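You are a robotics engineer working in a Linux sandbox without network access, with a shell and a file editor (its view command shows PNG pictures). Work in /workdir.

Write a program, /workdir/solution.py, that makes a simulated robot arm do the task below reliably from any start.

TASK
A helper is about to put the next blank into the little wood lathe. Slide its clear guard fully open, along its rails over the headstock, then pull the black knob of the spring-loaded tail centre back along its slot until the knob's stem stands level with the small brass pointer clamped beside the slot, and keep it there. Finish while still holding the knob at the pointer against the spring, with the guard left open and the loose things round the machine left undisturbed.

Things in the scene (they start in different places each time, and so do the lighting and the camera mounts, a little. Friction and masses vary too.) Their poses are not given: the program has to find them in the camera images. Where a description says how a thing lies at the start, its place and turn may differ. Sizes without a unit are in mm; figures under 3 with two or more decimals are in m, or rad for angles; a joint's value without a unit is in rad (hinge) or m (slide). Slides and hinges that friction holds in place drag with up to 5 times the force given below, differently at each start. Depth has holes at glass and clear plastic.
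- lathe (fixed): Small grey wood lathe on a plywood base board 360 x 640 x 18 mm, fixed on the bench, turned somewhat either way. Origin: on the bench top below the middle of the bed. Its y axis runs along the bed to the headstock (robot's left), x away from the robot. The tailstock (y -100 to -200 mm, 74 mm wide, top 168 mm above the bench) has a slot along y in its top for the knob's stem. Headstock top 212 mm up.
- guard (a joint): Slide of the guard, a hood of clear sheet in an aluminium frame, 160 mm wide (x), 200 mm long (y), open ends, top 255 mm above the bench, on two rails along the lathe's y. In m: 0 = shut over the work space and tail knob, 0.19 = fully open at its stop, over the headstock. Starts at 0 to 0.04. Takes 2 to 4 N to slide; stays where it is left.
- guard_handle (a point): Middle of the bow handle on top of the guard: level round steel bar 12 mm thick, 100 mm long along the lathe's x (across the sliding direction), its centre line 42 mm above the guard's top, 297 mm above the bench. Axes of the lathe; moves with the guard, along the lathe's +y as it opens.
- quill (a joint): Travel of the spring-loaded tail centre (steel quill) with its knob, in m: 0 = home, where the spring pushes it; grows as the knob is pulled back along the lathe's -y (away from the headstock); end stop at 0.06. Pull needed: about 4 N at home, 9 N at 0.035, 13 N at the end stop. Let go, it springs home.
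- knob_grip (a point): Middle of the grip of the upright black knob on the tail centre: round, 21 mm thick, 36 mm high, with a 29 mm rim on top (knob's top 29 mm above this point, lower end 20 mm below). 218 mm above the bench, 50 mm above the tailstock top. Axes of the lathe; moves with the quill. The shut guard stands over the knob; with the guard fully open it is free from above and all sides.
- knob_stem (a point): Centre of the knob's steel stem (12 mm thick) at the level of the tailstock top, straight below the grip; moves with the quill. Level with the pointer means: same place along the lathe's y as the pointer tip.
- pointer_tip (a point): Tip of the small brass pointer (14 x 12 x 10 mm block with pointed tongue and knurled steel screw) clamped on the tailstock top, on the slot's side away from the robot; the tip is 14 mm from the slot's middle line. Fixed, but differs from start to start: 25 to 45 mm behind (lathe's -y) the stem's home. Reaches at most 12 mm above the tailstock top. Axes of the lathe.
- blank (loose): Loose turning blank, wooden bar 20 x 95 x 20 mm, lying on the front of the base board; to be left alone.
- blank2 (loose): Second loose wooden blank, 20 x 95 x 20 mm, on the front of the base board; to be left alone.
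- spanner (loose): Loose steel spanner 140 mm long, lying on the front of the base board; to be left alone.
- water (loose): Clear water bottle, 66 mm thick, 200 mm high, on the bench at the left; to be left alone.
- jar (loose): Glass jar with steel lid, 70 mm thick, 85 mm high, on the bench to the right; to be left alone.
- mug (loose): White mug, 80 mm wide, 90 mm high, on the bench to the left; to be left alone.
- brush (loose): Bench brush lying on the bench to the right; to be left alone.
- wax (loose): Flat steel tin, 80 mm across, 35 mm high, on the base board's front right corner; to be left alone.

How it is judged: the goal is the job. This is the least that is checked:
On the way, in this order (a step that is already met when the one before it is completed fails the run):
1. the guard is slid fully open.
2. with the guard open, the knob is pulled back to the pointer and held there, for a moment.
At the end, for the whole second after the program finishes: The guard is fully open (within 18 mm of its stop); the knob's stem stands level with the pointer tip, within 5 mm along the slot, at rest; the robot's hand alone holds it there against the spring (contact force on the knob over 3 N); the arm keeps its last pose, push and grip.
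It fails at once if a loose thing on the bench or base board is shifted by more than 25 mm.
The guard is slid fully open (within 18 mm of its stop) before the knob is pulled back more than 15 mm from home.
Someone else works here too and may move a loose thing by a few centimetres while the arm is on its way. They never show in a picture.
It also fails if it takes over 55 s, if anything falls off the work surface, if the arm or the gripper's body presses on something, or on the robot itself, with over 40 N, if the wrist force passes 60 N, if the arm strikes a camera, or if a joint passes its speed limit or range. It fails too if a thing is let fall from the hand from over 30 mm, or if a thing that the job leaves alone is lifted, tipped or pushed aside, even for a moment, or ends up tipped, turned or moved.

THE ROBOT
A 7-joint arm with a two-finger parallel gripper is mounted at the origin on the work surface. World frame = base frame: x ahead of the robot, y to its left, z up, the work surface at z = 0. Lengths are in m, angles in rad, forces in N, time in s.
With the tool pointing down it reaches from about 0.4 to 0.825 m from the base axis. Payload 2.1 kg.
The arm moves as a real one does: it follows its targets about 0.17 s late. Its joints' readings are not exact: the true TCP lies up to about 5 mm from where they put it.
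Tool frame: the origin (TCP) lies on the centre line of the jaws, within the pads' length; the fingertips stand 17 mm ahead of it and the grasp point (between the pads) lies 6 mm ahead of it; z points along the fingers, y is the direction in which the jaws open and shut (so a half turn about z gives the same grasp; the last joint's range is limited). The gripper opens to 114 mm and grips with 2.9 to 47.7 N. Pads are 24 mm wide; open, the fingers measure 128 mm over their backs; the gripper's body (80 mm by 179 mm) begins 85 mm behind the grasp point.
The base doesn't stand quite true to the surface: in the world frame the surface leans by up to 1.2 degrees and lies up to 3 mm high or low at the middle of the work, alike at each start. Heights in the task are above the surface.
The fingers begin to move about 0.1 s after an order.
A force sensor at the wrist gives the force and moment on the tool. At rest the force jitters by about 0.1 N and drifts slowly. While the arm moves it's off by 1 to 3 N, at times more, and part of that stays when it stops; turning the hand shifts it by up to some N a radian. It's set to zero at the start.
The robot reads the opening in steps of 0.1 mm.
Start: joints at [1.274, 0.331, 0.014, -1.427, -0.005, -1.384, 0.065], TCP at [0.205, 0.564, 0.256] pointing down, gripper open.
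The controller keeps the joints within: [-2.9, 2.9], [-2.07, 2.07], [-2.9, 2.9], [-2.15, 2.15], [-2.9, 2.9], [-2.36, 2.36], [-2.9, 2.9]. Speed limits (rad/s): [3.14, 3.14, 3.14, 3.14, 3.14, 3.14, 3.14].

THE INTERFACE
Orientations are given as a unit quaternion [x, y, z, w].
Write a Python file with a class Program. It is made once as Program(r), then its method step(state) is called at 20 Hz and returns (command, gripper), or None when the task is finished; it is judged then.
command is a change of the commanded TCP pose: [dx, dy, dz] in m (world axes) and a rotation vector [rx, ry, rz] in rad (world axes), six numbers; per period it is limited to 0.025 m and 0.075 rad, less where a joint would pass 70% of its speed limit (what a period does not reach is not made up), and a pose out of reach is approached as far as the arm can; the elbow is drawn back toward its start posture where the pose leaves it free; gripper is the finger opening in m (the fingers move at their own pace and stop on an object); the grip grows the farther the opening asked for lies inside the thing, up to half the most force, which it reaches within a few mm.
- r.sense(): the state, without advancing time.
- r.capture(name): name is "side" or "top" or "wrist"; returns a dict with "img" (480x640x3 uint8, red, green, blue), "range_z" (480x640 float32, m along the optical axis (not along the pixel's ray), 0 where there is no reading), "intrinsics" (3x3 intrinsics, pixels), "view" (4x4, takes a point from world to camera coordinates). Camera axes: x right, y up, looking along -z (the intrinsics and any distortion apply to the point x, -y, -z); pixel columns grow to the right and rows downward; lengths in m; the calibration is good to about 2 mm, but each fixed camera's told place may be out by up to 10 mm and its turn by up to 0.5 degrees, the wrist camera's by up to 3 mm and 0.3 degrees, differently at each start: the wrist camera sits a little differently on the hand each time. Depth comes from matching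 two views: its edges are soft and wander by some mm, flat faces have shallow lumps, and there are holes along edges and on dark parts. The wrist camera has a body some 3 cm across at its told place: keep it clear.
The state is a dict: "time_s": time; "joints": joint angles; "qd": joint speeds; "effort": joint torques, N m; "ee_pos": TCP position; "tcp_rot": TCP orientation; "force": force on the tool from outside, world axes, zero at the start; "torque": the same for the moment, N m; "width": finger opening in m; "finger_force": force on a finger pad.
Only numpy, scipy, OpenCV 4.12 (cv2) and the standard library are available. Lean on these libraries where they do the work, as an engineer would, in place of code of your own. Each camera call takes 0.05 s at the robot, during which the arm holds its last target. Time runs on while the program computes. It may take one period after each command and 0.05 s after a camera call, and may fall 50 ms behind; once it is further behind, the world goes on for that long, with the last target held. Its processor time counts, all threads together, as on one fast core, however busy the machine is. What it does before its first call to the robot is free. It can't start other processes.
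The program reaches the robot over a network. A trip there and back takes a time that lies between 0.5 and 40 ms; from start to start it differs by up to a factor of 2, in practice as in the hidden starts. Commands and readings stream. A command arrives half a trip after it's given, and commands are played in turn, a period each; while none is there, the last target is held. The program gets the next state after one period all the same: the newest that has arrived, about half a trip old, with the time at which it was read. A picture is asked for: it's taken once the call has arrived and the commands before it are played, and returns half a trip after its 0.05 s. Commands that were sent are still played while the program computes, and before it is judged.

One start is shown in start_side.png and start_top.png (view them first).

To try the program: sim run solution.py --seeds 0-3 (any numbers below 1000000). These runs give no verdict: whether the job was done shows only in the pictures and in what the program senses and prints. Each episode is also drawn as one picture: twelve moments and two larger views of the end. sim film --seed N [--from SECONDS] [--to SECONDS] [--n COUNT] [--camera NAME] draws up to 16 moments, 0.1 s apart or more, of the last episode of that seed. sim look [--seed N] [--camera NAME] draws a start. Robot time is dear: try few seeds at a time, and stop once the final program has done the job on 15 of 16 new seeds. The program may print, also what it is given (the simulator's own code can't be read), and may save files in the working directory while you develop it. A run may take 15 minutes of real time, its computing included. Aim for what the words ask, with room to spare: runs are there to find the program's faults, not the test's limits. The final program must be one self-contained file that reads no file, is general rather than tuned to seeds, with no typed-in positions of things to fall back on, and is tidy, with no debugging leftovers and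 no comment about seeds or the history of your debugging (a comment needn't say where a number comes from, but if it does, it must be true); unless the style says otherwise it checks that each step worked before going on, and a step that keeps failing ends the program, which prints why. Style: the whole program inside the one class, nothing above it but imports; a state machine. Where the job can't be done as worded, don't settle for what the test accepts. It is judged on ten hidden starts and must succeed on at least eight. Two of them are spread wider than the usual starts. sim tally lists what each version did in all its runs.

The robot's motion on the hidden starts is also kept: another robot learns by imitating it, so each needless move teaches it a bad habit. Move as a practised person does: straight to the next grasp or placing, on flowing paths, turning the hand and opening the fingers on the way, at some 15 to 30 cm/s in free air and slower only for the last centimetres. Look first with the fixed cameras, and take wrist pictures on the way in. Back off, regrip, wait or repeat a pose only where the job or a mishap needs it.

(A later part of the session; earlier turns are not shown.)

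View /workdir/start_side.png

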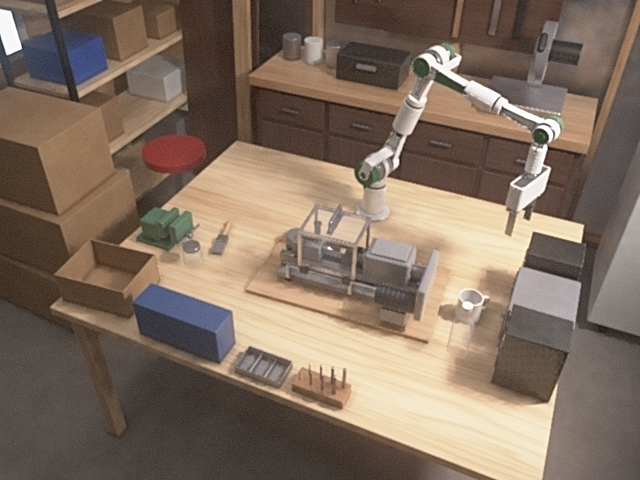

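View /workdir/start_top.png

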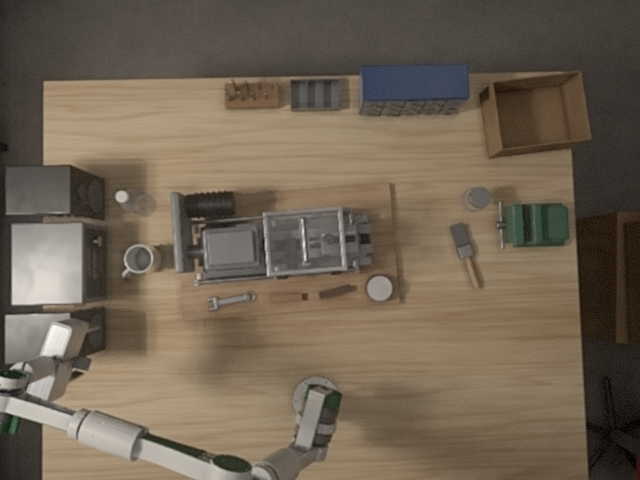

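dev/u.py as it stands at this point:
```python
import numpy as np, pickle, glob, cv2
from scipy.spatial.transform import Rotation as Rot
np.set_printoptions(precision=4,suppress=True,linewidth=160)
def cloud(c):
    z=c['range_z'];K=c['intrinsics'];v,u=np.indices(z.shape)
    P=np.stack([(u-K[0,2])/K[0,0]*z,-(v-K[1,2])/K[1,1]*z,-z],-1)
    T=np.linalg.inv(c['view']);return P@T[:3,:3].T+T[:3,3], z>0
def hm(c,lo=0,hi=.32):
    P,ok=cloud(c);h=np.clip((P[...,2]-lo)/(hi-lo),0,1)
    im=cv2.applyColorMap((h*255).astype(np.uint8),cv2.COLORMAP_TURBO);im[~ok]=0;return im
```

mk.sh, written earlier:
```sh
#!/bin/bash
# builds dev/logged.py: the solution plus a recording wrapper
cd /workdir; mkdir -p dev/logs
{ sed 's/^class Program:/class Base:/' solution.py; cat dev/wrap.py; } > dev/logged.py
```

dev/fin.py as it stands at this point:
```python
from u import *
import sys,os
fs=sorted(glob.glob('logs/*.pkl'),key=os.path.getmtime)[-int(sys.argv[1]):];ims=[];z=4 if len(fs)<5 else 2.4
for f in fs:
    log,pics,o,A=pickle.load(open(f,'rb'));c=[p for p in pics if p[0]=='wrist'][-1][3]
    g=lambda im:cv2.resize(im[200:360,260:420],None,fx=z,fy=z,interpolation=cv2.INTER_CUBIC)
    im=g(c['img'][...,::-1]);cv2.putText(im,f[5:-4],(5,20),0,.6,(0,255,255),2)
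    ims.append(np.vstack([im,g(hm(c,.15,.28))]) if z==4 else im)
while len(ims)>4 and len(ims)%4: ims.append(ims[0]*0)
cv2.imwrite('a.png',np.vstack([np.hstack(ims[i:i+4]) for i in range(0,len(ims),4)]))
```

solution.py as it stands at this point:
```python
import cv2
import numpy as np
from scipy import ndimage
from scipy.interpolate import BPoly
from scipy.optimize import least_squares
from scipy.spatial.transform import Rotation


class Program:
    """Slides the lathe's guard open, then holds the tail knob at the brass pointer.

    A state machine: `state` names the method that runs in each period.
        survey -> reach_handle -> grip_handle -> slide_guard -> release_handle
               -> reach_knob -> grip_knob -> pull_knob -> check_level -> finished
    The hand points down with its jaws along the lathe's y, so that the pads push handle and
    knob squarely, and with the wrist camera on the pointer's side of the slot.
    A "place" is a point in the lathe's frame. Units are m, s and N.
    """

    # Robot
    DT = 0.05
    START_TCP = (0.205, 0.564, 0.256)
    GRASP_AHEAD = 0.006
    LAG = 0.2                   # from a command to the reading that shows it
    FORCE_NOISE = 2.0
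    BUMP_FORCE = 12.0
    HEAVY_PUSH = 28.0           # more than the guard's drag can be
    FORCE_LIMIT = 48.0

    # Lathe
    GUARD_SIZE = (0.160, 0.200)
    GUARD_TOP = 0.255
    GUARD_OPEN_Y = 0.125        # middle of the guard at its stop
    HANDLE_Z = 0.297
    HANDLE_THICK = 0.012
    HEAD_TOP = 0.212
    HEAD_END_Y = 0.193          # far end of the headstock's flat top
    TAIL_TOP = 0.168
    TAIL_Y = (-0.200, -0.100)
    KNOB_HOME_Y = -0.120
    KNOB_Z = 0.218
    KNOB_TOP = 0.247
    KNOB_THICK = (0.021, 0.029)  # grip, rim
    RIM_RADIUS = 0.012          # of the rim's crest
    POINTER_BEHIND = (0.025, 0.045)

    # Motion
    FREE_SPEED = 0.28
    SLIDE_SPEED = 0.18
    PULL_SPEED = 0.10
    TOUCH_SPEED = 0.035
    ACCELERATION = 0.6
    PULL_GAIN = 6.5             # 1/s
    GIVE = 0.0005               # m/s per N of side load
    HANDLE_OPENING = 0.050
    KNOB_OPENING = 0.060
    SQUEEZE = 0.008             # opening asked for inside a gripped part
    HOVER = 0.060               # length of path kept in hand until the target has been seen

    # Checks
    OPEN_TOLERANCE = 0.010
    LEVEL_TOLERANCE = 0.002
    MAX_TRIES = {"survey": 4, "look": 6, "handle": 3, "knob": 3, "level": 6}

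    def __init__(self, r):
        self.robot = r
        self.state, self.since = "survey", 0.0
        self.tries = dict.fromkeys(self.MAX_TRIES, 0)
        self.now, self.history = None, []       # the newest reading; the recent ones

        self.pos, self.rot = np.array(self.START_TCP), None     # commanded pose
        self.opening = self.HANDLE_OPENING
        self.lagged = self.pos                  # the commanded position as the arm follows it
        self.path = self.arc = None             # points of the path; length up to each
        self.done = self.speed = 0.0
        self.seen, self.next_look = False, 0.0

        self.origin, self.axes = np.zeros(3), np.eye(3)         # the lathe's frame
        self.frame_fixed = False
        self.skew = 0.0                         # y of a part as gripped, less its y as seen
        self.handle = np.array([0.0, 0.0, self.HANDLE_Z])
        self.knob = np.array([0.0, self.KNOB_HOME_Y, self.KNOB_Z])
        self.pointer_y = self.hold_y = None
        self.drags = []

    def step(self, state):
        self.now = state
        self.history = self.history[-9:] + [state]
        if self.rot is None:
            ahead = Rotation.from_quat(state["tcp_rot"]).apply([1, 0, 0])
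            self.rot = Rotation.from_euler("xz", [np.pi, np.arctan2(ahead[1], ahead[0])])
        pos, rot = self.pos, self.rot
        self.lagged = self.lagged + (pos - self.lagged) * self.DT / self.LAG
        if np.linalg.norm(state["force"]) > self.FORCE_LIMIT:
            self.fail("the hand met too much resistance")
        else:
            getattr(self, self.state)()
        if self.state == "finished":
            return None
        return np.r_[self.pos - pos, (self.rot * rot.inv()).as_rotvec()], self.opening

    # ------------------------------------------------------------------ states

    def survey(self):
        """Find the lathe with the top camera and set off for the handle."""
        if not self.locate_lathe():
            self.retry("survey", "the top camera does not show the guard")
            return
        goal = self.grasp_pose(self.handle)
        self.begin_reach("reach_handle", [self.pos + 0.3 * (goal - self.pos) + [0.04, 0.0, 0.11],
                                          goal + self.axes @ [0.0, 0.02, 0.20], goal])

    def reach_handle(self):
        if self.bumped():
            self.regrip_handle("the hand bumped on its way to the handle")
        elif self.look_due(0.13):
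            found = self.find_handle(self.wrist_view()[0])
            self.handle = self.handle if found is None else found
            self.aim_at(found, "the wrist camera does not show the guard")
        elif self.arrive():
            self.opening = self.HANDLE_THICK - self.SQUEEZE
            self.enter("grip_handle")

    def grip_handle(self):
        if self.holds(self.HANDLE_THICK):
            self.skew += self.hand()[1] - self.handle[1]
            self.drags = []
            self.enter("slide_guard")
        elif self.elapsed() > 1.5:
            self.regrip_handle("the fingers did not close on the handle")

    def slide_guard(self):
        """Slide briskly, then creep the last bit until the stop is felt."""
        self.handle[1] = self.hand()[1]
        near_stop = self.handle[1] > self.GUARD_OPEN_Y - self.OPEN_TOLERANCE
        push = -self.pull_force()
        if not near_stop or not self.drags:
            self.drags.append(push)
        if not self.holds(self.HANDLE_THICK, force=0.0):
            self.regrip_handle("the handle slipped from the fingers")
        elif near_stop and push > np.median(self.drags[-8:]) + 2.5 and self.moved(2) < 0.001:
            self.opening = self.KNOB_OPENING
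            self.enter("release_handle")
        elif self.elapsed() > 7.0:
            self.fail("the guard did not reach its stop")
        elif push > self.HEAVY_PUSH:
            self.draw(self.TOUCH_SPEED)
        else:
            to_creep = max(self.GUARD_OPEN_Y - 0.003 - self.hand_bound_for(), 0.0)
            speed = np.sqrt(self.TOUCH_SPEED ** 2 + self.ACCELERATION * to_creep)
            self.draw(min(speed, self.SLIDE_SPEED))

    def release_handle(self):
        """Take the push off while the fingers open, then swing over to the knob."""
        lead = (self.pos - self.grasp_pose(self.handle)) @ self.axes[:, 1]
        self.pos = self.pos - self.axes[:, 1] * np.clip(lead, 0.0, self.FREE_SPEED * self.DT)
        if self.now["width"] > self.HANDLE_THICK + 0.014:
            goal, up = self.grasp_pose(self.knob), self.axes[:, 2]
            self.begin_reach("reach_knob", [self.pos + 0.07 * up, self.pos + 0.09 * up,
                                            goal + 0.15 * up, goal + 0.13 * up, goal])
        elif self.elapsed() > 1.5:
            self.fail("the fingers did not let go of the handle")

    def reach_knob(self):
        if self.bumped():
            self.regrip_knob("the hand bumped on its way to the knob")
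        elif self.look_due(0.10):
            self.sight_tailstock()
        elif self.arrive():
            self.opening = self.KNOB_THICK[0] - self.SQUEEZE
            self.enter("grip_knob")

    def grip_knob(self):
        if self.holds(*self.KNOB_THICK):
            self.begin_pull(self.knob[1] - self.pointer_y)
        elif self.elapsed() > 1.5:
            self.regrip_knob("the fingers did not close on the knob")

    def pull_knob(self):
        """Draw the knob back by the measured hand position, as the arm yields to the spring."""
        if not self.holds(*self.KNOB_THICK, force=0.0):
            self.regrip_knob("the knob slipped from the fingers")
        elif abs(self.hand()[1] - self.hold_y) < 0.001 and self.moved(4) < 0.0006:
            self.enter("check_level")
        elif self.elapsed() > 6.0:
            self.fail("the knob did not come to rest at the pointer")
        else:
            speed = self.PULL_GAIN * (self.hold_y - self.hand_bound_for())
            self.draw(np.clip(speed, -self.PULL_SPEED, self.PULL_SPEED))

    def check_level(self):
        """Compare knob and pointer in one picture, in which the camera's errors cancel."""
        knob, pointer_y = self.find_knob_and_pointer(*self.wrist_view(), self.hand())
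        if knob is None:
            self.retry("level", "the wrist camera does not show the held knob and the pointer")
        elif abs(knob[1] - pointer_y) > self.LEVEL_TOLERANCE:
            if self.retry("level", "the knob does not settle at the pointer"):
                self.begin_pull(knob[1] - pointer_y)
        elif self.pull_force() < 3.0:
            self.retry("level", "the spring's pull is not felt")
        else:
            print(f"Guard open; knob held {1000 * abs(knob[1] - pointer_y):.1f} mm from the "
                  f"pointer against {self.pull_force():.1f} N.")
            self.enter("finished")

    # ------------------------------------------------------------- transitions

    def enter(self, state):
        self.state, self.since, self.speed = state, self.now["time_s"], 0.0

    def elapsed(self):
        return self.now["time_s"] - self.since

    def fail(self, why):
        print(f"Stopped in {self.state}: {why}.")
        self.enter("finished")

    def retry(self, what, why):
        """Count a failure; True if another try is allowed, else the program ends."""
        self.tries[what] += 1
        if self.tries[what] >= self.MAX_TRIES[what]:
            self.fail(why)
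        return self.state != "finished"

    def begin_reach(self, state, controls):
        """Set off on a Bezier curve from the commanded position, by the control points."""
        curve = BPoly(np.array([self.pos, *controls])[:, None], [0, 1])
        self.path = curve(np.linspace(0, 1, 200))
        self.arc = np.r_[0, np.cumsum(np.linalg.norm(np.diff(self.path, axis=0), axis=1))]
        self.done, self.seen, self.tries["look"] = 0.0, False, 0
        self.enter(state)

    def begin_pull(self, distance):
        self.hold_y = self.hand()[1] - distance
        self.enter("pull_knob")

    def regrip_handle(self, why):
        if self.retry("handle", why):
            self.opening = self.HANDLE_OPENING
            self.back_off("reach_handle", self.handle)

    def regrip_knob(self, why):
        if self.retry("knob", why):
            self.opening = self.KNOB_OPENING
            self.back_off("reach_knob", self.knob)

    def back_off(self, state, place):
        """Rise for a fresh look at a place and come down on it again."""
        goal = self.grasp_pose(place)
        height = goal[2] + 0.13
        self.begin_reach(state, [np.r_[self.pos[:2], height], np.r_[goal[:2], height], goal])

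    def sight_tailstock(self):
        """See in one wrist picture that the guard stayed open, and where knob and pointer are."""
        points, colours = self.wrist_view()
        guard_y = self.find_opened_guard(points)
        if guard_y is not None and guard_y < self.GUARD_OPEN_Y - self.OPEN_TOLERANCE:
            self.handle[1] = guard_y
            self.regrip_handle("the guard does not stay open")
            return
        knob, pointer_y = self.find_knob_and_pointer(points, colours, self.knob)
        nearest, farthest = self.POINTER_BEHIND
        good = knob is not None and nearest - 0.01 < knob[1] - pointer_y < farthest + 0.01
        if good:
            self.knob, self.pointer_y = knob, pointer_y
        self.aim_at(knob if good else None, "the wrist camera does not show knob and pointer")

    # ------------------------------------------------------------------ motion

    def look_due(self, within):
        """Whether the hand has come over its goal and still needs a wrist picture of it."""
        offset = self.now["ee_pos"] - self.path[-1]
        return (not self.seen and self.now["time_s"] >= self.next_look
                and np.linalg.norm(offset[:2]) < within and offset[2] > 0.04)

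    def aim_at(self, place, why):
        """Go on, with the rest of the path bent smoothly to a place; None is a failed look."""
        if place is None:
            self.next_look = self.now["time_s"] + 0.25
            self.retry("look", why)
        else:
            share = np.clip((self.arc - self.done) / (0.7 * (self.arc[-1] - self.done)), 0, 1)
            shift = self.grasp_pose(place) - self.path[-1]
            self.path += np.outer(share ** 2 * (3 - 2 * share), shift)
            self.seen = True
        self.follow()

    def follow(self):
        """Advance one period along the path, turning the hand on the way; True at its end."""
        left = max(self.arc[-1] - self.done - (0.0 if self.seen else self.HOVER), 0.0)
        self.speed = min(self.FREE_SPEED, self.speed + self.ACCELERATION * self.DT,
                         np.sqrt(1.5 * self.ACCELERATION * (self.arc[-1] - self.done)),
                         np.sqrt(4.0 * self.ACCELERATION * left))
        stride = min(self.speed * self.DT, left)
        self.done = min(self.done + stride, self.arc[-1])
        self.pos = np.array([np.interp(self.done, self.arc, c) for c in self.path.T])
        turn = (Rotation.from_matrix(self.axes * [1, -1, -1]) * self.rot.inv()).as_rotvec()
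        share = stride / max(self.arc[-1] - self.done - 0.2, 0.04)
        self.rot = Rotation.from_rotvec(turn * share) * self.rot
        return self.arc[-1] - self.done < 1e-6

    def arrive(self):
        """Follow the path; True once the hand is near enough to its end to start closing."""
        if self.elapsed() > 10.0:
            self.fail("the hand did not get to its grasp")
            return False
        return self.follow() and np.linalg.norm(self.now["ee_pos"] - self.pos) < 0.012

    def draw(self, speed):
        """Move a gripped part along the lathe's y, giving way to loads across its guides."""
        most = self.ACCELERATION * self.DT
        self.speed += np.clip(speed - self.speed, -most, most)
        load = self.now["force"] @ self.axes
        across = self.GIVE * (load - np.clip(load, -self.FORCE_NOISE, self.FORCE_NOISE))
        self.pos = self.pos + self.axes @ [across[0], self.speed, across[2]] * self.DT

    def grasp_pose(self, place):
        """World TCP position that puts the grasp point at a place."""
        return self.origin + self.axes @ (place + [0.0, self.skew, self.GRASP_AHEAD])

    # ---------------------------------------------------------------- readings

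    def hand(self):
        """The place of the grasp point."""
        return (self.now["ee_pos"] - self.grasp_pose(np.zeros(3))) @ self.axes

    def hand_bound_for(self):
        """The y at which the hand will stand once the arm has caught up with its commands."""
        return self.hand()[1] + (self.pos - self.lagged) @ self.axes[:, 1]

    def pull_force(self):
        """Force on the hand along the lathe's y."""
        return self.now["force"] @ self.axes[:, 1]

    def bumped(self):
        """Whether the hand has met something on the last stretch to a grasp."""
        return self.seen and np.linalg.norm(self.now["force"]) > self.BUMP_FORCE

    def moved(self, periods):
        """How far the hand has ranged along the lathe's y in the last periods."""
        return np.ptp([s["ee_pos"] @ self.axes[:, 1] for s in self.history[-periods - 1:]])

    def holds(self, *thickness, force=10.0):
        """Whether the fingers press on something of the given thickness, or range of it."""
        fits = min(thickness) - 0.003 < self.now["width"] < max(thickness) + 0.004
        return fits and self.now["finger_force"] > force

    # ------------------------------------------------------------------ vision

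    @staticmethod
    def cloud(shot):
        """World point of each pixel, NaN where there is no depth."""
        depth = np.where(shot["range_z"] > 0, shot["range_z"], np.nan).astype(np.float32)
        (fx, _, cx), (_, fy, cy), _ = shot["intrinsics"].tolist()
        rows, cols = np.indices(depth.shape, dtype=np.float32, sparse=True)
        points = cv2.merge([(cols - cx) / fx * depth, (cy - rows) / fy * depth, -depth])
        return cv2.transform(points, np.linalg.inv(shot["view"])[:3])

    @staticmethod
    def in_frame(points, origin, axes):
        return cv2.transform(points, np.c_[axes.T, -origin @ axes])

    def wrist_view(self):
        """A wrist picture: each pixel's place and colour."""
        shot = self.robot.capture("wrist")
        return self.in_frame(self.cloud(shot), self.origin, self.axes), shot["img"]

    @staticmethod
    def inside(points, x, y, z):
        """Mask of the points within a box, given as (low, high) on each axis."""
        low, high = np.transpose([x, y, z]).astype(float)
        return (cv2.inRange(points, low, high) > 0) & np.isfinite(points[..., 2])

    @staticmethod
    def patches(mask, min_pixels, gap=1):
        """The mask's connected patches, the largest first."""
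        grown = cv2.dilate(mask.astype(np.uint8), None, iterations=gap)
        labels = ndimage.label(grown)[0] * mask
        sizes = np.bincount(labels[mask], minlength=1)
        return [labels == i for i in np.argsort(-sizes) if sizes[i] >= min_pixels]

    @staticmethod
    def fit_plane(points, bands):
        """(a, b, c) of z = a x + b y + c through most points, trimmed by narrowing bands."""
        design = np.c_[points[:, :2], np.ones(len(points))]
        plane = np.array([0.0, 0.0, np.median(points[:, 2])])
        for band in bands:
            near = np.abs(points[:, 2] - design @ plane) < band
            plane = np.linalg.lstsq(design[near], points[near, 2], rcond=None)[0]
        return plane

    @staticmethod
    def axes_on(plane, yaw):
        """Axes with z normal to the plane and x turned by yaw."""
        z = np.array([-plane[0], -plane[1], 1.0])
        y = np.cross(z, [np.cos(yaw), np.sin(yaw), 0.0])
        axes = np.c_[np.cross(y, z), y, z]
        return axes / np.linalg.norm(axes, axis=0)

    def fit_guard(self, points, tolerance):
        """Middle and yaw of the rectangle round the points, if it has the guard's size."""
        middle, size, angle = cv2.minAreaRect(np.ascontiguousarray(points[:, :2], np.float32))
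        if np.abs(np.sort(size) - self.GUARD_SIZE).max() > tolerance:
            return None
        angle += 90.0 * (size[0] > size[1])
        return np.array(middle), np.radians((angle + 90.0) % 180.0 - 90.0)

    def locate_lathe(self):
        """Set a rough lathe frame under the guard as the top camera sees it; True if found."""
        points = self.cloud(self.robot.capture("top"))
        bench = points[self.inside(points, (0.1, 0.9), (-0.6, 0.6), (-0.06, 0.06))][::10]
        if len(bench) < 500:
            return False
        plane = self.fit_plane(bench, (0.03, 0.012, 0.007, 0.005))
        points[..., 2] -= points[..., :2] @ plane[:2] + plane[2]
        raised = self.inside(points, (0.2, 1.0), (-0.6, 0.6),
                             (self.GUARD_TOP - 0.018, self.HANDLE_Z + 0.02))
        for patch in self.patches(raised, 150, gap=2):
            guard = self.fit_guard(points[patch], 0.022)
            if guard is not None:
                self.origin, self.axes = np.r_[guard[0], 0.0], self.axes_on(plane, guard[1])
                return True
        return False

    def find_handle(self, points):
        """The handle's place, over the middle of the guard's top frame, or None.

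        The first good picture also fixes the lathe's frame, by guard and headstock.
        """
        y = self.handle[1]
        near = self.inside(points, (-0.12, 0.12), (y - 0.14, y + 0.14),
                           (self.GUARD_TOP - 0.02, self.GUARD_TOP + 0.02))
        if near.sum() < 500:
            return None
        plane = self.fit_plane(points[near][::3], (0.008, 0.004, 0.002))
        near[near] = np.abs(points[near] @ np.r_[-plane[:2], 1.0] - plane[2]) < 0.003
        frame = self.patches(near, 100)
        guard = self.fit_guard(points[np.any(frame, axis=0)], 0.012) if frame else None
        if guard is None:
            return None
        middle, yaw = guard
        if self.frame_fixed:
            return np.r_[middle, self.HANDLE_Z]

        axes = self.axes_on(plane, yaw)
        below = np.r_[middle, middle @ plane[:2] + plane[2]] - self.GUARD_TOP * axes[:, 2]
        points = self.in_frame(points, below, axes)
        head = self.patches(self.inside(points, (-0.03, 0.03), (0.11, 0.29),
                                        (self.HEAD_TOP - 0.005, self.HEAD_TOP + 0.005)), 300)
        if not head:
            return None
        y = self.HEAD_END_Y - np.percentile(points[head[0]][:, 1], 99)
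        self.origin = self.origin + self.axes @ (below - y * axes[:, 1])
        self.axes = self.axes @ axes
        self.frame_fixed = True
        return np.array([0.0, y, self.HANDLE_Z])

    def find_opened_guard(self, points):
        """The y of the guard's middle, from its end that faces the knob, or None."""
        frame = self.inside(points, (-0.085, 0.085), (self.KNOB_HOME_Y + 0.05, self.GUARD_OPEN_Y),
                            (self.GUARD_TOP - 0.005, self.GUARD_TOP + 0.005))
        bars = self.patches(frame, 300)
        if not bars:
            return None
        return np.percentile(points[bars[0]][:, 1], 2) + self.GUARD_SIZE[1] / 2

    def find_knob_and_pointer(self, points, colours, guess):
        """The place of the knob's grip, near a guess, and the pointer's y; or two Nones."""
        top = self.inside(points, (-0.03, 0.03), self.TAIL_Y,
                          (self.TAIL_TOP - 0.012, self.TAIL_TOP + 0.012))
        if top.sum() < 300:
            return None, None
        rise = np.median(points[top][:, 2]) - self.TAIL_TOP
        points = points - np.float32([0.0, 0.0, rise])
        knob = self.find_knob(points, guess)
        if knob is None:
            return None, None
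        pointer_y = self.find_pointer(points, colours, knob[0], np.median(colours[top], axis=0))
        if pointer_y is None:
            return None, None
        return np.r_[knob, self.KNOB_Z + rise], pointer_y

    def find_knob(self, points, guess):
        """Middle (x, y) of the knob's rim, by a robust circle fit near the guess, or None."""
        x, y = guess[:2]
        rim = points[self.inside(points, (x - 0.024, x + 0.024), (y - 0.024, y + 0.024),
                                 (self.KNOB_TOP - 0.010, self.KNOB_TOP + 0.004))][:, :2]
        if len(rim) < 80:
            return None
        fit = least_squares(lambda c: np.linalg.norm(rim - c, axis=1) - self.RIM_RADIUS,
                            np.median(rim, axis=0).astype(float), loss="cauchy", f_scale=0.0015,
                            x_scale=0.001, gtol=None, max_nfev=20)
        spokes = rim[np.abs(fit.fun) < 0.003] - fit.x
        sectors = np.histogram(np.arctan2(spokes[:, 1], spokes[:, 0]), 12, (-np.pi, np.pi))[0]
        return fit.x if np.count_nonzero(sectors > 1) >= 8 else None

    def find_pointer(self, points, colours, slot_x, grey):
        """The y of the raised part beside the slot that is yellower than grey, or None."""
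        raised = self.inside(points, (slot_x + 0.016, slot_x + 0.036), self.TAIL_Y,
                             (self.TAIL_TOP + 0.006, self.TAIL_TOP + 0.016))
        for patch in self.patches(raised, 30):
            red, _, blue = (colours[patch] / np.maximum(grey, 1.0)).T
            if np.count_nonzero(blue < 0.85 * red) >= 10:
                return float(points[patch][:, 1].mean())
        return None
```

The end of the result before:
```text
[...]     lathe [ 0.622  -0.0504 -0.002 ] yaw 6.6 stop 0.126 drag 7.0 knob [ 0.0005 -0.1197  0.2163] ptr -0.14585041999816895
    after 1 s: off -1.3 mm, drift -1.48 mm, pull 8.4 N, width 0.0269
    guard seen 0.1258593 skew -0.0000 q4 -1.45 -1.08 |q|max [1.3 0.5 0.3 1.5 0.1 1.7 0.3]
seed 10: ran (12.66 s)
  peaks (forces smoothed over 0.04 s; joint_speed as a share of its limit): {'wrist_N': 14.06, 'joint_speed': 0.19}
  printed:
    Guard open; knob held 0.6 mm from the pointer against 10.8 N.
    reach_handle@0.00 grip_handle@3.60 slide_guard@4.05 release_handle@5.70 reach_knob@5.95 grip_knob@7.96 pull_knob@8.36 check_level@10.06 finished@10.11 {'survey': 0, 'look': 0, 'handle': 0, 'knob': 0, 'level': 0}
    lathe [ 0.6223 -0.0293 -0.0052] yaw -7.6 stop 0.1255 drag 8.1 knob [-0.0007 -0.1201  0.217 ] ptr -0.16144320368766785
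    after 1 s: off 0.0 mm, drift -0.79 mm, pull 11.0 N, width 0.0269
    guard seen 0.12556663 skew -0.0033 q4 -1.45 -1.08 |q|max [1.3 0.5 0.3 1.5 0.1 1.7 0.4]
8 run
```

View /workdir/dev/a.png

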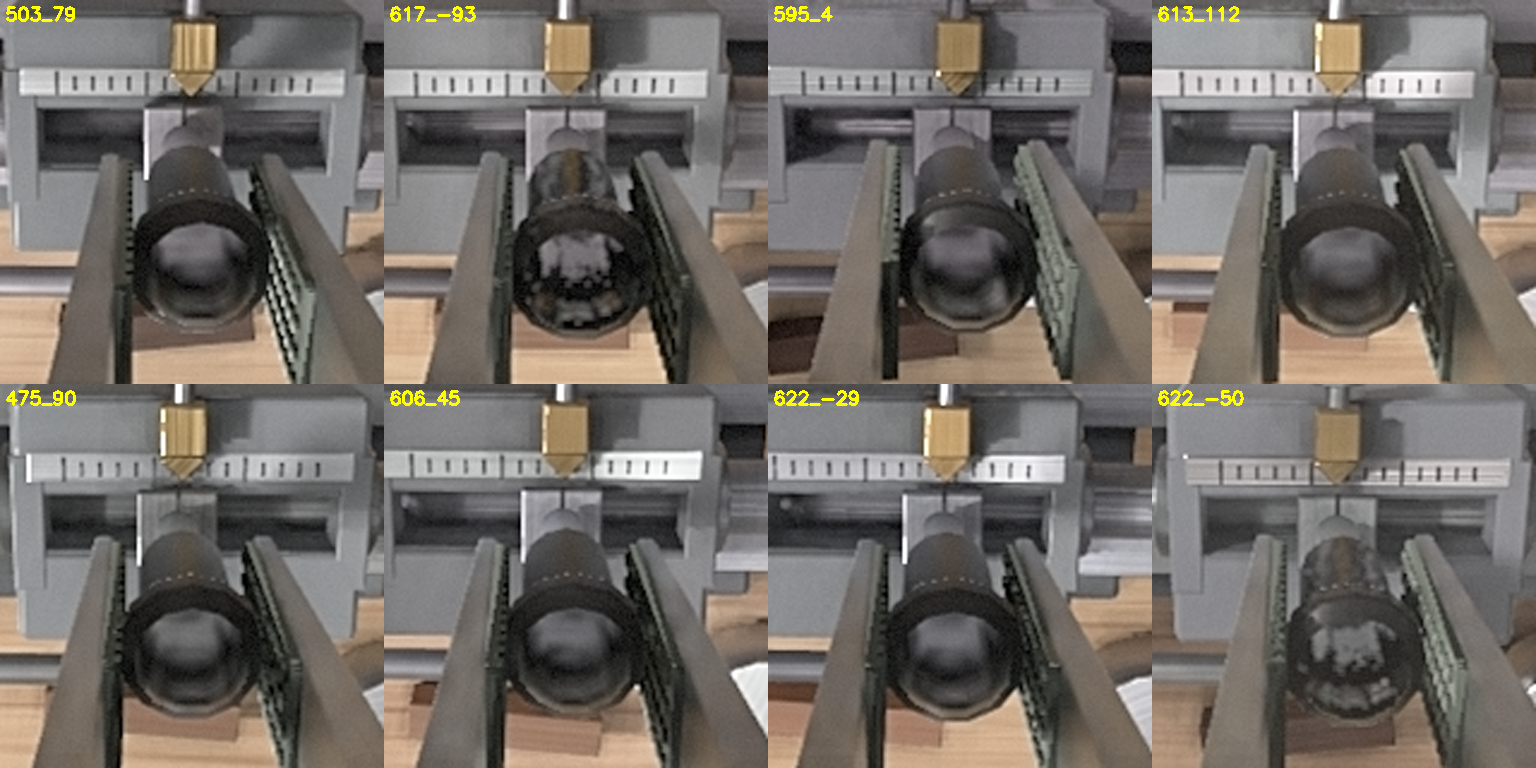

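```bash
cd /workdir; python3 - <<'E'
s=open('solution.py').read()
a=s.index('        guard_y = self.find_opened_guard(points)');b=s.index('        if good:')
s=s[:a]+'''        guard_y = self.find_opened_guard(points)
        if guard_y is None:
            self.aim_at(None, "the wrist camera does not show the opened guard")
            return
        if guard_y < self.GUARD_OPEN_Y - self.OPEN_TOLERANCE:
            self.handle[1] = guard_y
            self.regrip_handle("the guard does not stay open")
            return
        knob, pointer_y = self.find_knob_and_pointer(points, colours, self.knob)
        nearest, farthest = self.POINTER_BEHIND
        good = knob is not None and nearest - 0.01 < knob[1] - pointer_y < farthest + 0.01
'''+s[b:]
open('solution.py','w').write(s)
E
cd dev; cat > marg.py <<'E'
from u import *
import sys,time;sys.path.insert(0,'..')
from solution import Program
class R:
    def capture(s,n): return s.p
class P(Program):
    def fit_guard(s,p,t):
        sz=np.sort(cv2.minAreaRect(np.ascontiguousarray(p[:,:2],np.float32))[1]);g=super().fit_guard(p,t)
        s.sz=((sz-s.GUARD_SIZE)*1000).round(1);return g
for f in sorted(glob.glob('logs/*.pkl')):
    log,pics,o,A=pickle.load(open(f,'rb'));r=R();p=P(r);r.p=pics[0][3];p.locate_lathe();a=p.sz;H0=p.origin+p.axes@p.handle;A0=p.axes
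    r.p=pics[1][3];h=p.find_handle(p.wrist_view()[0]);b=p.sz
    T=[l for l in log if l['state']=='finished'];v=np.diff([l['ee_pos']@A[:,1] for l in T[1:]])/.05*1000
    ok=[]
    for ang in(-25,25):
        M=np.eye(4);M[:3,:3]=Rot.from_euler('z',ang,degrees=True).as_matrix();M[:3,3]=o-M[:3,:3]@o
        q=P(r);r.p=dict(pics[0][3],view=pics[0][3]['view']@np.linalg.inv(M));q.locate_lathe();r.p=dict(pics[1][3],view=pics[1][3]['view']@np.linalg.inv(M));hh=q.find_handle(q.wrist_view()[0])
        ok.append(round(float(np.degrees(Rot.from_matrix(q.axes@p.axes.T).as_rotvec()[2])),1))
    print(f[5:],'top',a,'wrist',b,'corr',((p.origin+p.axes@h-H0)*1000).round(0),np.degrees(Rot.from_matrix(p.axes@A0.T).as_rotvec()[2]).round(1),'vmax after %.1f mm/s'%abs(v).max(),ok)
E
python3 marg.py; ./mk.sh
cat logged.py - > fault.py <<'E'

Logged=Program
class Program(Logged):
    """first handle grasp 35 mm high, two blind knob looks, first knob grasp off to the side, one forced slip of each"""
    n=0;k=0;sl=0;ks=0
    def find_handle(s,p):
        h=super().find_handle(p);s.n+=1
        return h+[0,0,.035] if s.n==1 and h is not None else h
    def find_knob_and_pointer(s,*a):
        s.k+=1
        if s.k<=3: return None,None
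        return super().find_knob_and_pointer(*a)
    def slide_guard(s):
        if s.hand()[1]>.03 and not s.sl: s.sl=1;s.opening=.03
        super().slide_guard()
    def pull_knob(s):
        if s.hand()[1]<-.127 and not s.ks: s.ks=1;s.opening=.05
        super().pull_knob()
E
cd ..; sim run dev/fault.py --seeds 11-12
```

```text
475_90.pkl top [-0.5  6.7] wrist [ 1.3 -0.2] corr [-3.  2. -2.] 1.2 vmax after 1.0 mm/s [-25.0, 25.0]
503_79.pkl top [-2.6  1.2] wrist [0.7 0. ] corr [-2. -0.  1.] -0.9 vmax after 0.2 mm/s [-25.0, 25.0]
508_36.pkl top [-3.5 -2.3] wrist [1.5 2.2] corr [-7. -1. -2.] 0.9 vmax after 4.5 mm/s [-25.0, 25.0]
540_40.pkl top [2.2 1.2] wrist [1.3 1.1] corr [ 0. -9. -3.] 0.1 vmax after 1.7 mm/s [-25.0, 25.0]
545_-60.pkl top [0.9 0.1] wrist [ 1.3 -1.2] corr [-12.  -2.  -1.] 1.9 vmax after 0.4 mm/s [-25.0, 25.0]
595_4.pkl top [3.8 0.8] wrist [ 0.3 -0.4] corr [-1. -4. -4.] 0.4 vmax after 1.0 mm/s [-25.0, 25.0]
606_45.pkl top [4.3 0.1] wrist [0.7 1.3] corr [-3.  4. -3.] -0.5 vmax after 1.3 mm/s [-25.0, 25.0]
613_112.pkl top [2.5 0.4] wrist [2.6 0.6] corr [ 3. -5. -9.] 1.3 vmax after 0.3 mm/s [-25.0, 25.0]
617_-93.pkl top [ 1.9 -2.2] wrist [2.2 0.2] corr [-2.  6. -2.] 0.7 vmax after 1.7 mm/s [-25.0, 25.0]
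622_-29.pkl top [1.9 0.3] wrist [1.7 0.1] corr [ 0. -2. -5.] 0.4 vmax after 1.0 mm/s [-25.0, 25.0]
622_-50.pkl top [3.3 1.7] wrist [1.2 1.1] corr [ -8. -12.  -2.] 1.6 vmax after 1.6 mm/s [-25.0, 25.0]
seed 11: ran (19.67 s)
  peaks (forces smoothed over 0.04 s; joint_speed as a share of its limit): {'wrist_N': 16.78, 'joint_speed': 0.26}
  printed:
    Guard open; knob held 1.7 mm from the pointer against 8.3 N.
    reach_handle@0.00 grip_handle@3.15 reach_handle@4.65 grip_handle@5.96 slide_guard@6.41 reach_handle@7.56 grip_handle@8.86 slide_guard@9.31 release_handle@10.31 reach_knob@10.56 grip_knob@13.12 pull_knob@13.52 reach_knob@14.17 grip_knob@15.47 pull_knob@15.87 check_level@17.07 finished@17.12 {'survey': 0, 'look': 0, 'handle': 2, 'knob': 1, 'level': 0}
    lathe [ 0.5177  0.0756 -0.003 ] yaw -10.8 stop 0.1261 drag 5.3 knob [ 0.0009 -0.1208  0.2161] ptr -0.14511187374591827
    after 1 s: off 1.6 mm, drift 0.01 mm, pull 8.0 N, width 0.0269
    guard seen 0.12458947 skew 0.0006 q4 -1.72 -1.23 |q|max [1.3 0.3 0.4 1.7 0.1 1.7 0.7]
seed 12: ran (20.87 s)
  peaks (forces smoothed over 0.04 s; joint_speed as a share of its limit): {'wrist_N': 13.93, 'joint_speed': 0.25}
  printed:
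    Guard open; knob held 0.5 mm from the pointer against 10.5 N.
    reach_handle@0.00 grip_handle@3.20 reach_handle@4.75 grip_handle@6.06 slide_guard@6.51 reach_handle@7.61 grip_handle@8.96 slide_guard@9.41 release_handle@10.36 reach_knob@10.61 grip_knob@13.17 pull_knob@13.57 reach_knob@14.22 grip_knob@15.57 pull_knob@15.97 check_level@17.37 pull_knob@17.42 check_level@18.27 finished@18.32 {'survey': 0, 'look': 0, 'handle': 2, 'knob': 1, 'level': 1}
    lathe [ 0.5932  0.096  -0.0025] yaw -7.3 stop 0.1249 drag 1.9 knob [ 0.0012 -0.1284  0.2174] ptr -0.16011610627174377
    after 1 s: off 0.5 mm, drift 0.02 mm, pull 10.4 N, width 0.0269
    guard seen 0.12310838 skew -0.0007 q4 -1.51 -1.02 |q|max [1.3 0.5 0.3 1.5 0.1 1.7 0.6]
seed 11 drawn, picture: /workdir/pics/film_22_11.png
seed 12 drawn, picture: /workdir/pics/film_22_12.png
2 run
```

```bash
cd /workdir; sed -i 's/axis=0)\], 0.012) if frame/axis=0)], 0.008) if frame/' solution.py; grep -n "if frame" solution.py; sim run solution.py --seeds 100-107 | tee dev/f1.txt | grep -v "drawn\|printed"; sim run solution.py --seeds 108-115 | tee dev/f2.txt | grep -v "drawn\|printed"; cat > dev/sheet.py <<'E'
import cv2,re,numpy as np
fs=re.findall(r'picture: (\S+)',open('dev/f1.txt').read()+open('dev/f2.txt').read());print(len(fs))
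W=[];T=[]
for f in fs:
    im=cv2.imread(f);w=cv2.resize(im[675+180:675+340,240:400],None,fx=2.4,fy=2.4,interpolation=cv2.INTER_CUBIC);t=cv2.resize(im[675+80:675+340,680:1100],None,fx=1.1,fy=1.1)
    for x in(w,t): cv2.putText(x,f.split('_')[-1][:-4],(5,20),0,.6,(0,255,255),2)
    W.append(w);T.append(t)
for n,L in(('a',W),('b',T)): cv2.imwrite(f'dev/{n}.png',np.vstack([np.hstack(L[i:i+4]) for i in range(0,len(L),4)]))
E
python3 dev/sheet.py
```

View /workdir/dev/a.png

View /workdir/dev/b.png

```text
441:        guard = self.fit_guard(points[np.any(frame, axis=0)], 0.008) if frame else None
seed 100: ran (10.56 s)
  peaks (forces smoothed over 0.04 s; joint_speed as a share of its limit): {'wrist_N': 14.12, 'joint_speed': 0.17}
    Guard open; knob held 0.2 mm from the pointer against 9.6 N.
seed 101: ran (11.01 s)
  peaks (forces smoothed over 0.04 s; joint_speed as a share of its limit): {'wrist_N': 11.51, 'joint_speed': 0.18}
    Guard open; knob held 0.0 mm from the pointer against 8.5 N.
seed 102: ran (10.81 s)
  peaks (forces smoothed over 0.04 s; joint_speed as a share of its limit): {'wrist_N': 11.22, 'joint_speed': 0.17}
    Guard open; knob held 0.9 mm from the pointer against 9.8 N.
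seed 103: ran (11.16 s)
  peaks (forces smoothed over 0.04 s; joint_speed as a share of its limit): {'wrist_N': 13.25, 'joint_speed': 0.17}
    Guard open; knob held 1.5 mm from the pointer against 10.4 N.
seed 104: ran (10.91 s)
  peaks (forces smoothed over 0.04 s; joint_speed as a share of its limit): {'wrist_N': 15.3, 'joint_speed': 0.18}
    Guard open; knob held 1.1 mm from the pointer against 8.3 N.
seed 105: ran (11.16 s)
  peaks (forces smoothed over 0.04 s; joint_speed as a share of its limit): {'wrist_N': 12.64, 'joint_speed': 0.35}
    Guard open; knob held 0.8 mm from the pointer against 9.9 N.
seed 106: ran (11.51 s)
  peaks (forces smoothed over 0.04 s; joint_speed as a share of its limit): {'wrist_N': 12.95, 'joint_speed': 0.18}
    Guard open; knob held 0.4 mm from the pointer against 10.3 N.
seed 107: ran (11.16 s)
  peaks (forces smoothed over 0.04 s; joint_speed as a share of its limit): {'wrist_N': 13.27, 'joint_speed': 0.18}
    Guard open; knob held 0.4 mm from the pointer against 11.0 N.
8 run
seed 108: ran (11.01 s)
  peaks (forces smoothed over 0.04 s; joint_speed as a share of its limit): {'wrist_N': 13.06, 'joint_speed': 0.18}
    Guard open; knob held 1.2 mm from the pointer against 10.5 N.
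seed 109: ran (11.61 s)
  peaks (forces smoothed over 0.04 s; joint_speed as a share of its limit): {'wrist_N': 15.6, 'joint_speed': 0.18}
    Guard open; knob held 1.2 mm from the pointer against 10.6 N.
seed 110: ran (11.36 s)
  peaks (forces smoothed over 0.04 s; joint_speed as a share of its limit): {'wrist_N': 15.34, 'joint_speed': 0.19}
    Guard open; knob held 0.1 mm from the pointer against 8.4 N.
seed 111: ran (11.56 s)
  peaks (forces smoothed over 0.04 s; joint_speed as a share of its limit): {'wrist_N': 13.48, 'joint_speed': 0.19}
    Guard open; knob held 0.1 mm from the pointer against 10.4 N.
seed 112: ran (10.56 s)
  peaks (forces smoothed over 0.04 s; joint_speed as a share of its limit): {'wrist_N': 15.38, 'joint_speed': 0.22}
    Guard open; knob held 0.4 mm from the pointer against 9.5 N.
seed 113: ran (11.46 s)
  peaks (forces smoothed over 0.04 s; joint_speed as a share of its limit): {'wrist_N': 14.68, 'joint_speed': 0.19}
    Guard open; knob held 0.1 mm from the pointer against 7.9 N.
seed 114: ran (11.31 s)
  peaks (forces smoothed over 0.04 s; joint_speed as a share of its limit): {'wrist_N': 12.69, 'joint_speed': 0.18}
    Guard open; knob held 0.1 mm from the pointer against 9.2 N.
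seed 115: ran (11.06 s)
  peaks (forces smoothed over 0.04 s; joint_speed as a share of its limit): {'wrist_N': 13.25, 'joint_speed': 0.18}
    Guard open; knob held 0.1 mm from the pointer against 11.0 N.
8 run
16
```

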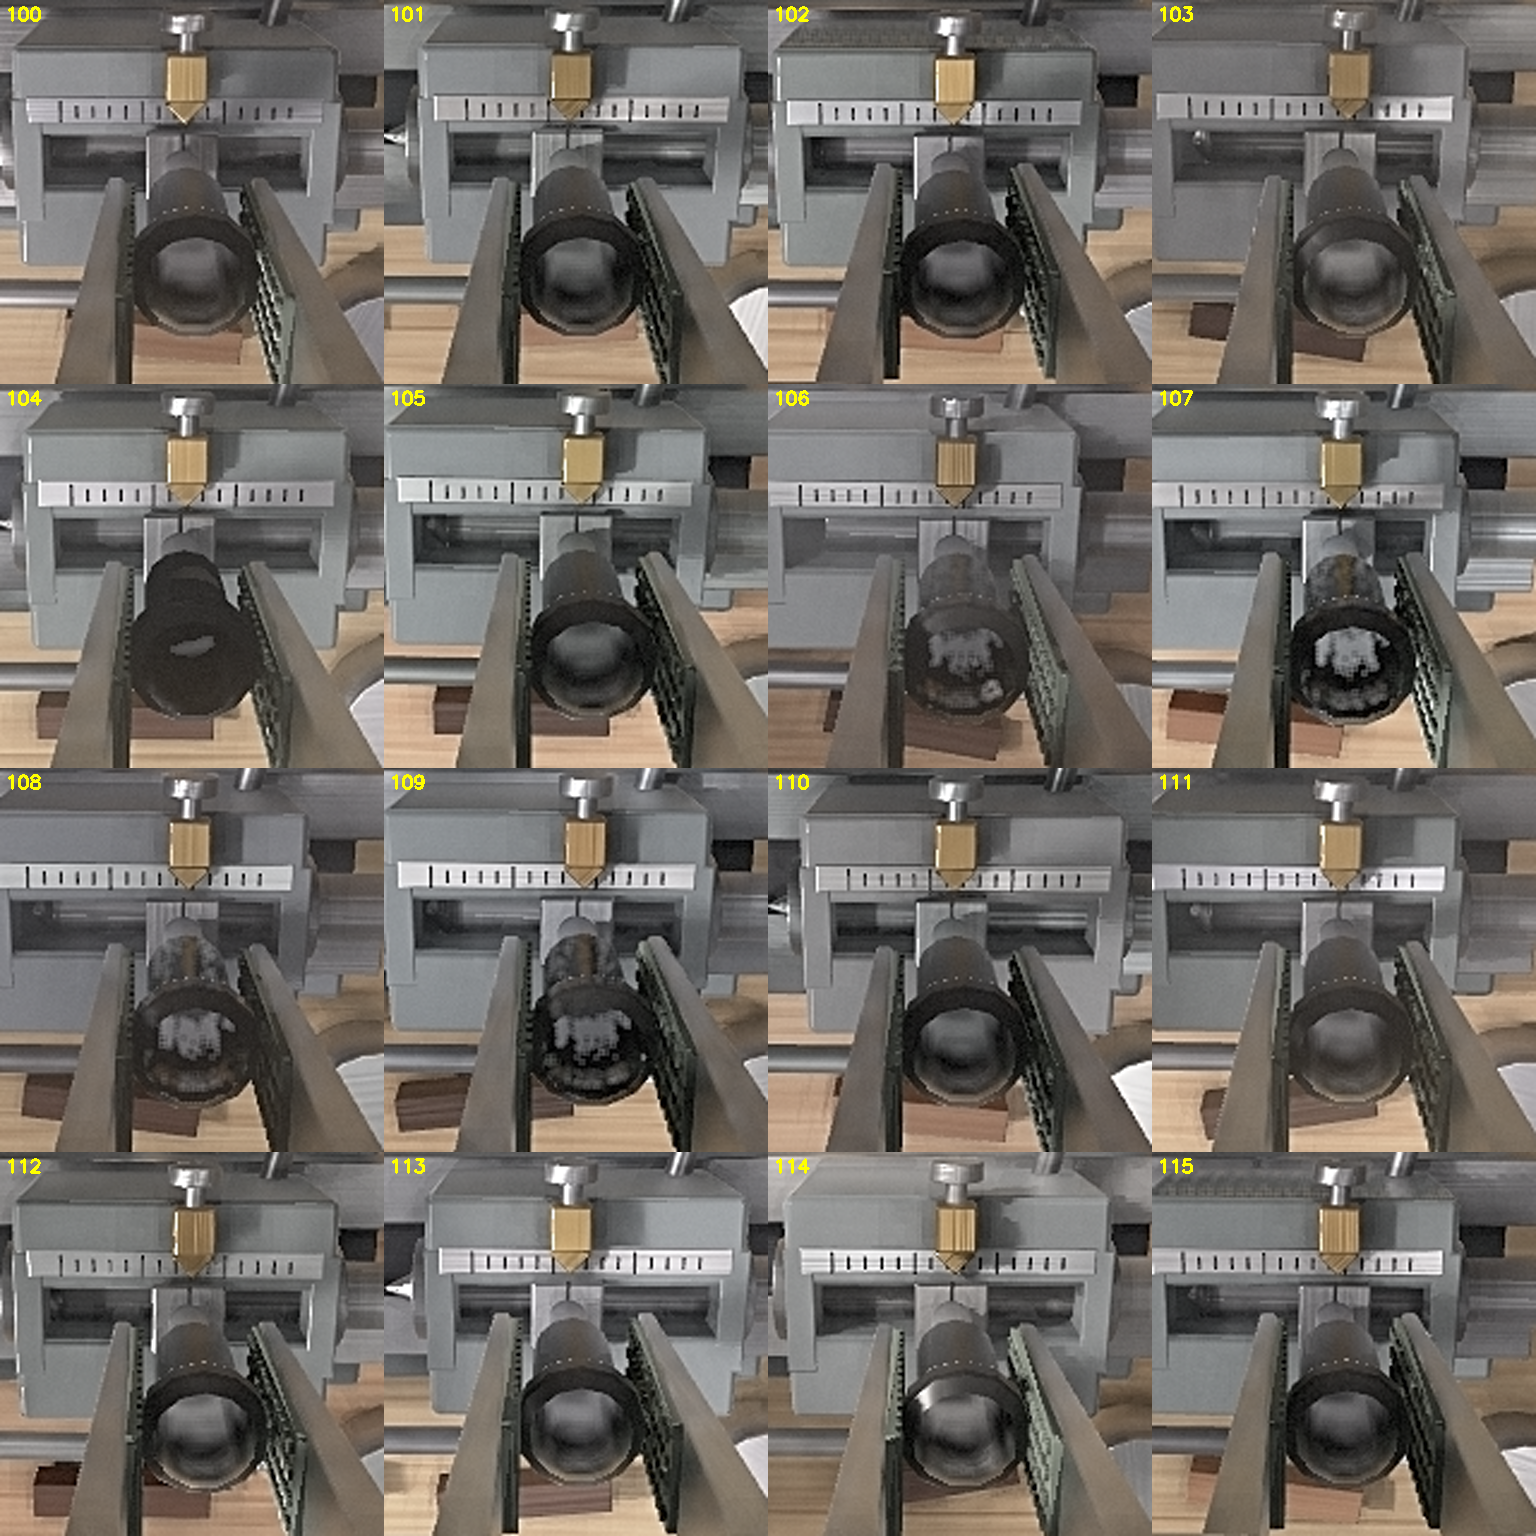

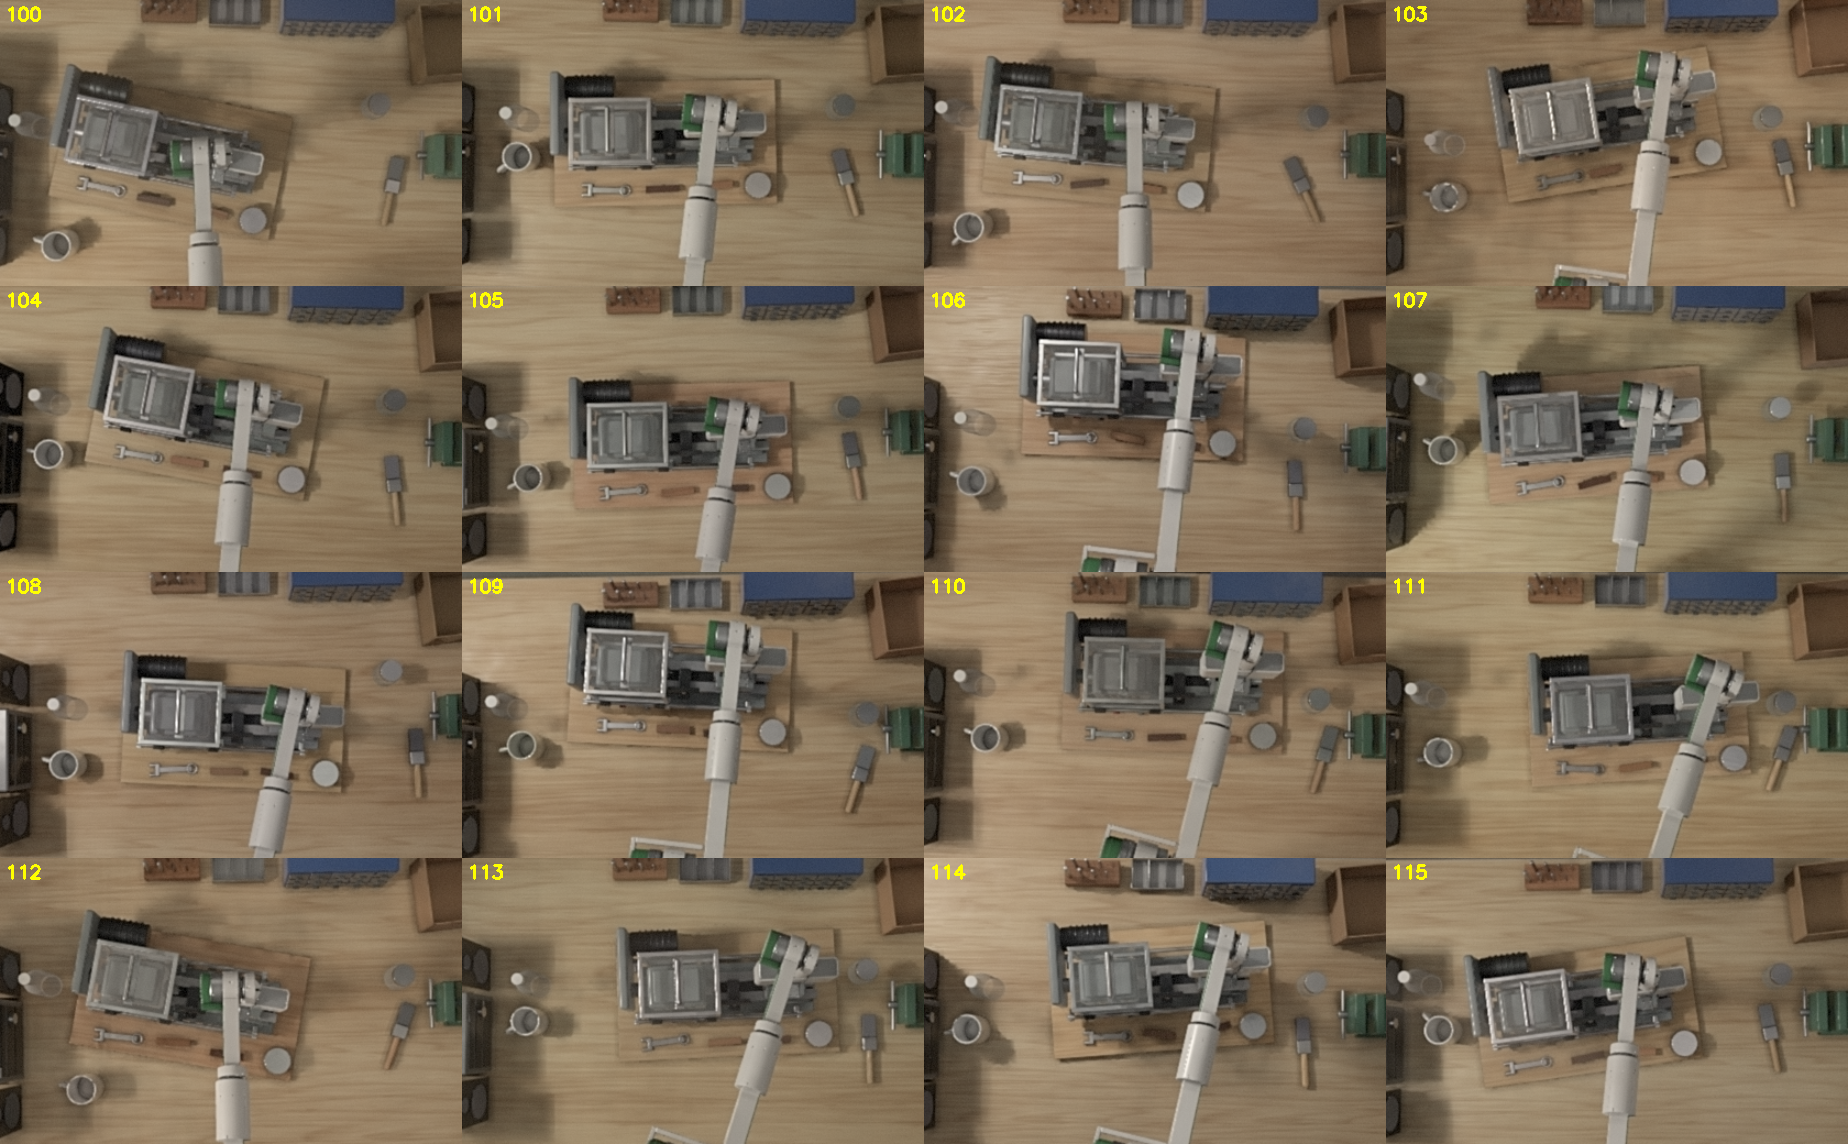

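```bash
cd /workdir; sim film --seed 105 --from 0.5 --to 10 --n 16; sim tally; awk 'length>100' solution.py | wc -l; grep -n "seed\|dbg\|open(" solution.py; cp $(ls -t pics/* | head -1) dev/c.png
```

View /workdir/dev/c.png

```text
picture: /workdir/pics/part_0_105.png
version 1, dev/cap.py: 4 runs, on seeds 0-3; peak wrist force 0 N, highest fall 0 mm, largest shift of a thing to be left alone 0 mm
version 2, dev/proto.py: 4 runs, on seeds 0-3; peak wrist force 23 N, highest fall 0 mm, largest shift of a thing to be left alone 0 mm
version 3, dev/logged.py: 3 runs, on seeds 0-2; peak wrist force 19 N, highest fall 0 mm, largest shift of a thing to be left alone 0 mm
version 4, dev/logged.py: 1 runs, on seeds 1; peak wrist force 13 N, highest fall 0 mm, largest shift of a thing to be left alone 0 mm
version 5, dev/logged.py: 8 runs, on seeds 3-10; peak wrist force 16 N, highest fall 0 mm, largest shift of a thing to be left alone 0 mm
version 6, dev/fault.py: 2 runs, on seeds 11-12; peak wrist force 17 N, highest fall 0 mm, largest shift of a thing to be left alone 0 mm
version 7, solution.py as it stands: 16 runs, on seeds 100-115; peak wrist force 16 N, highest fall 0 mm, largest shift of a thing to be left alone 0 mm
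0
```

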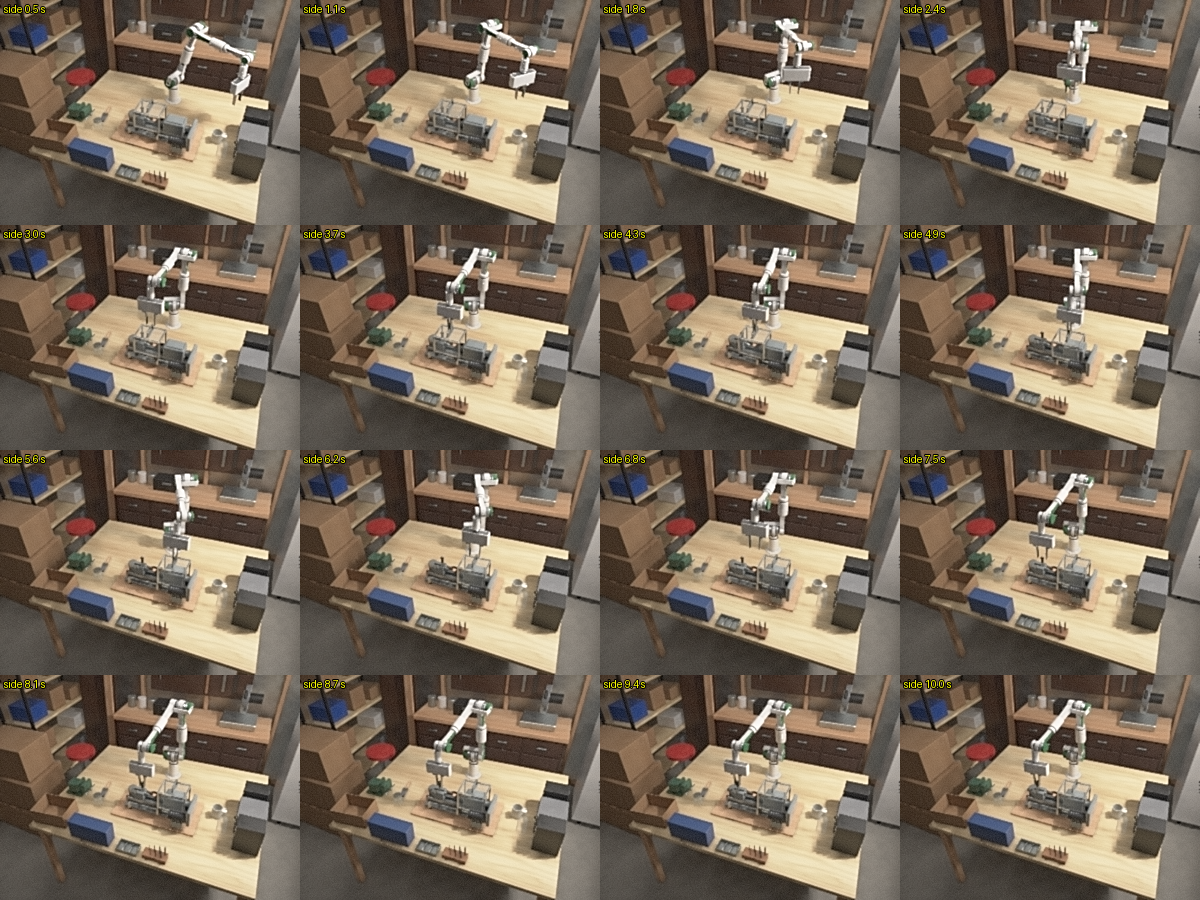

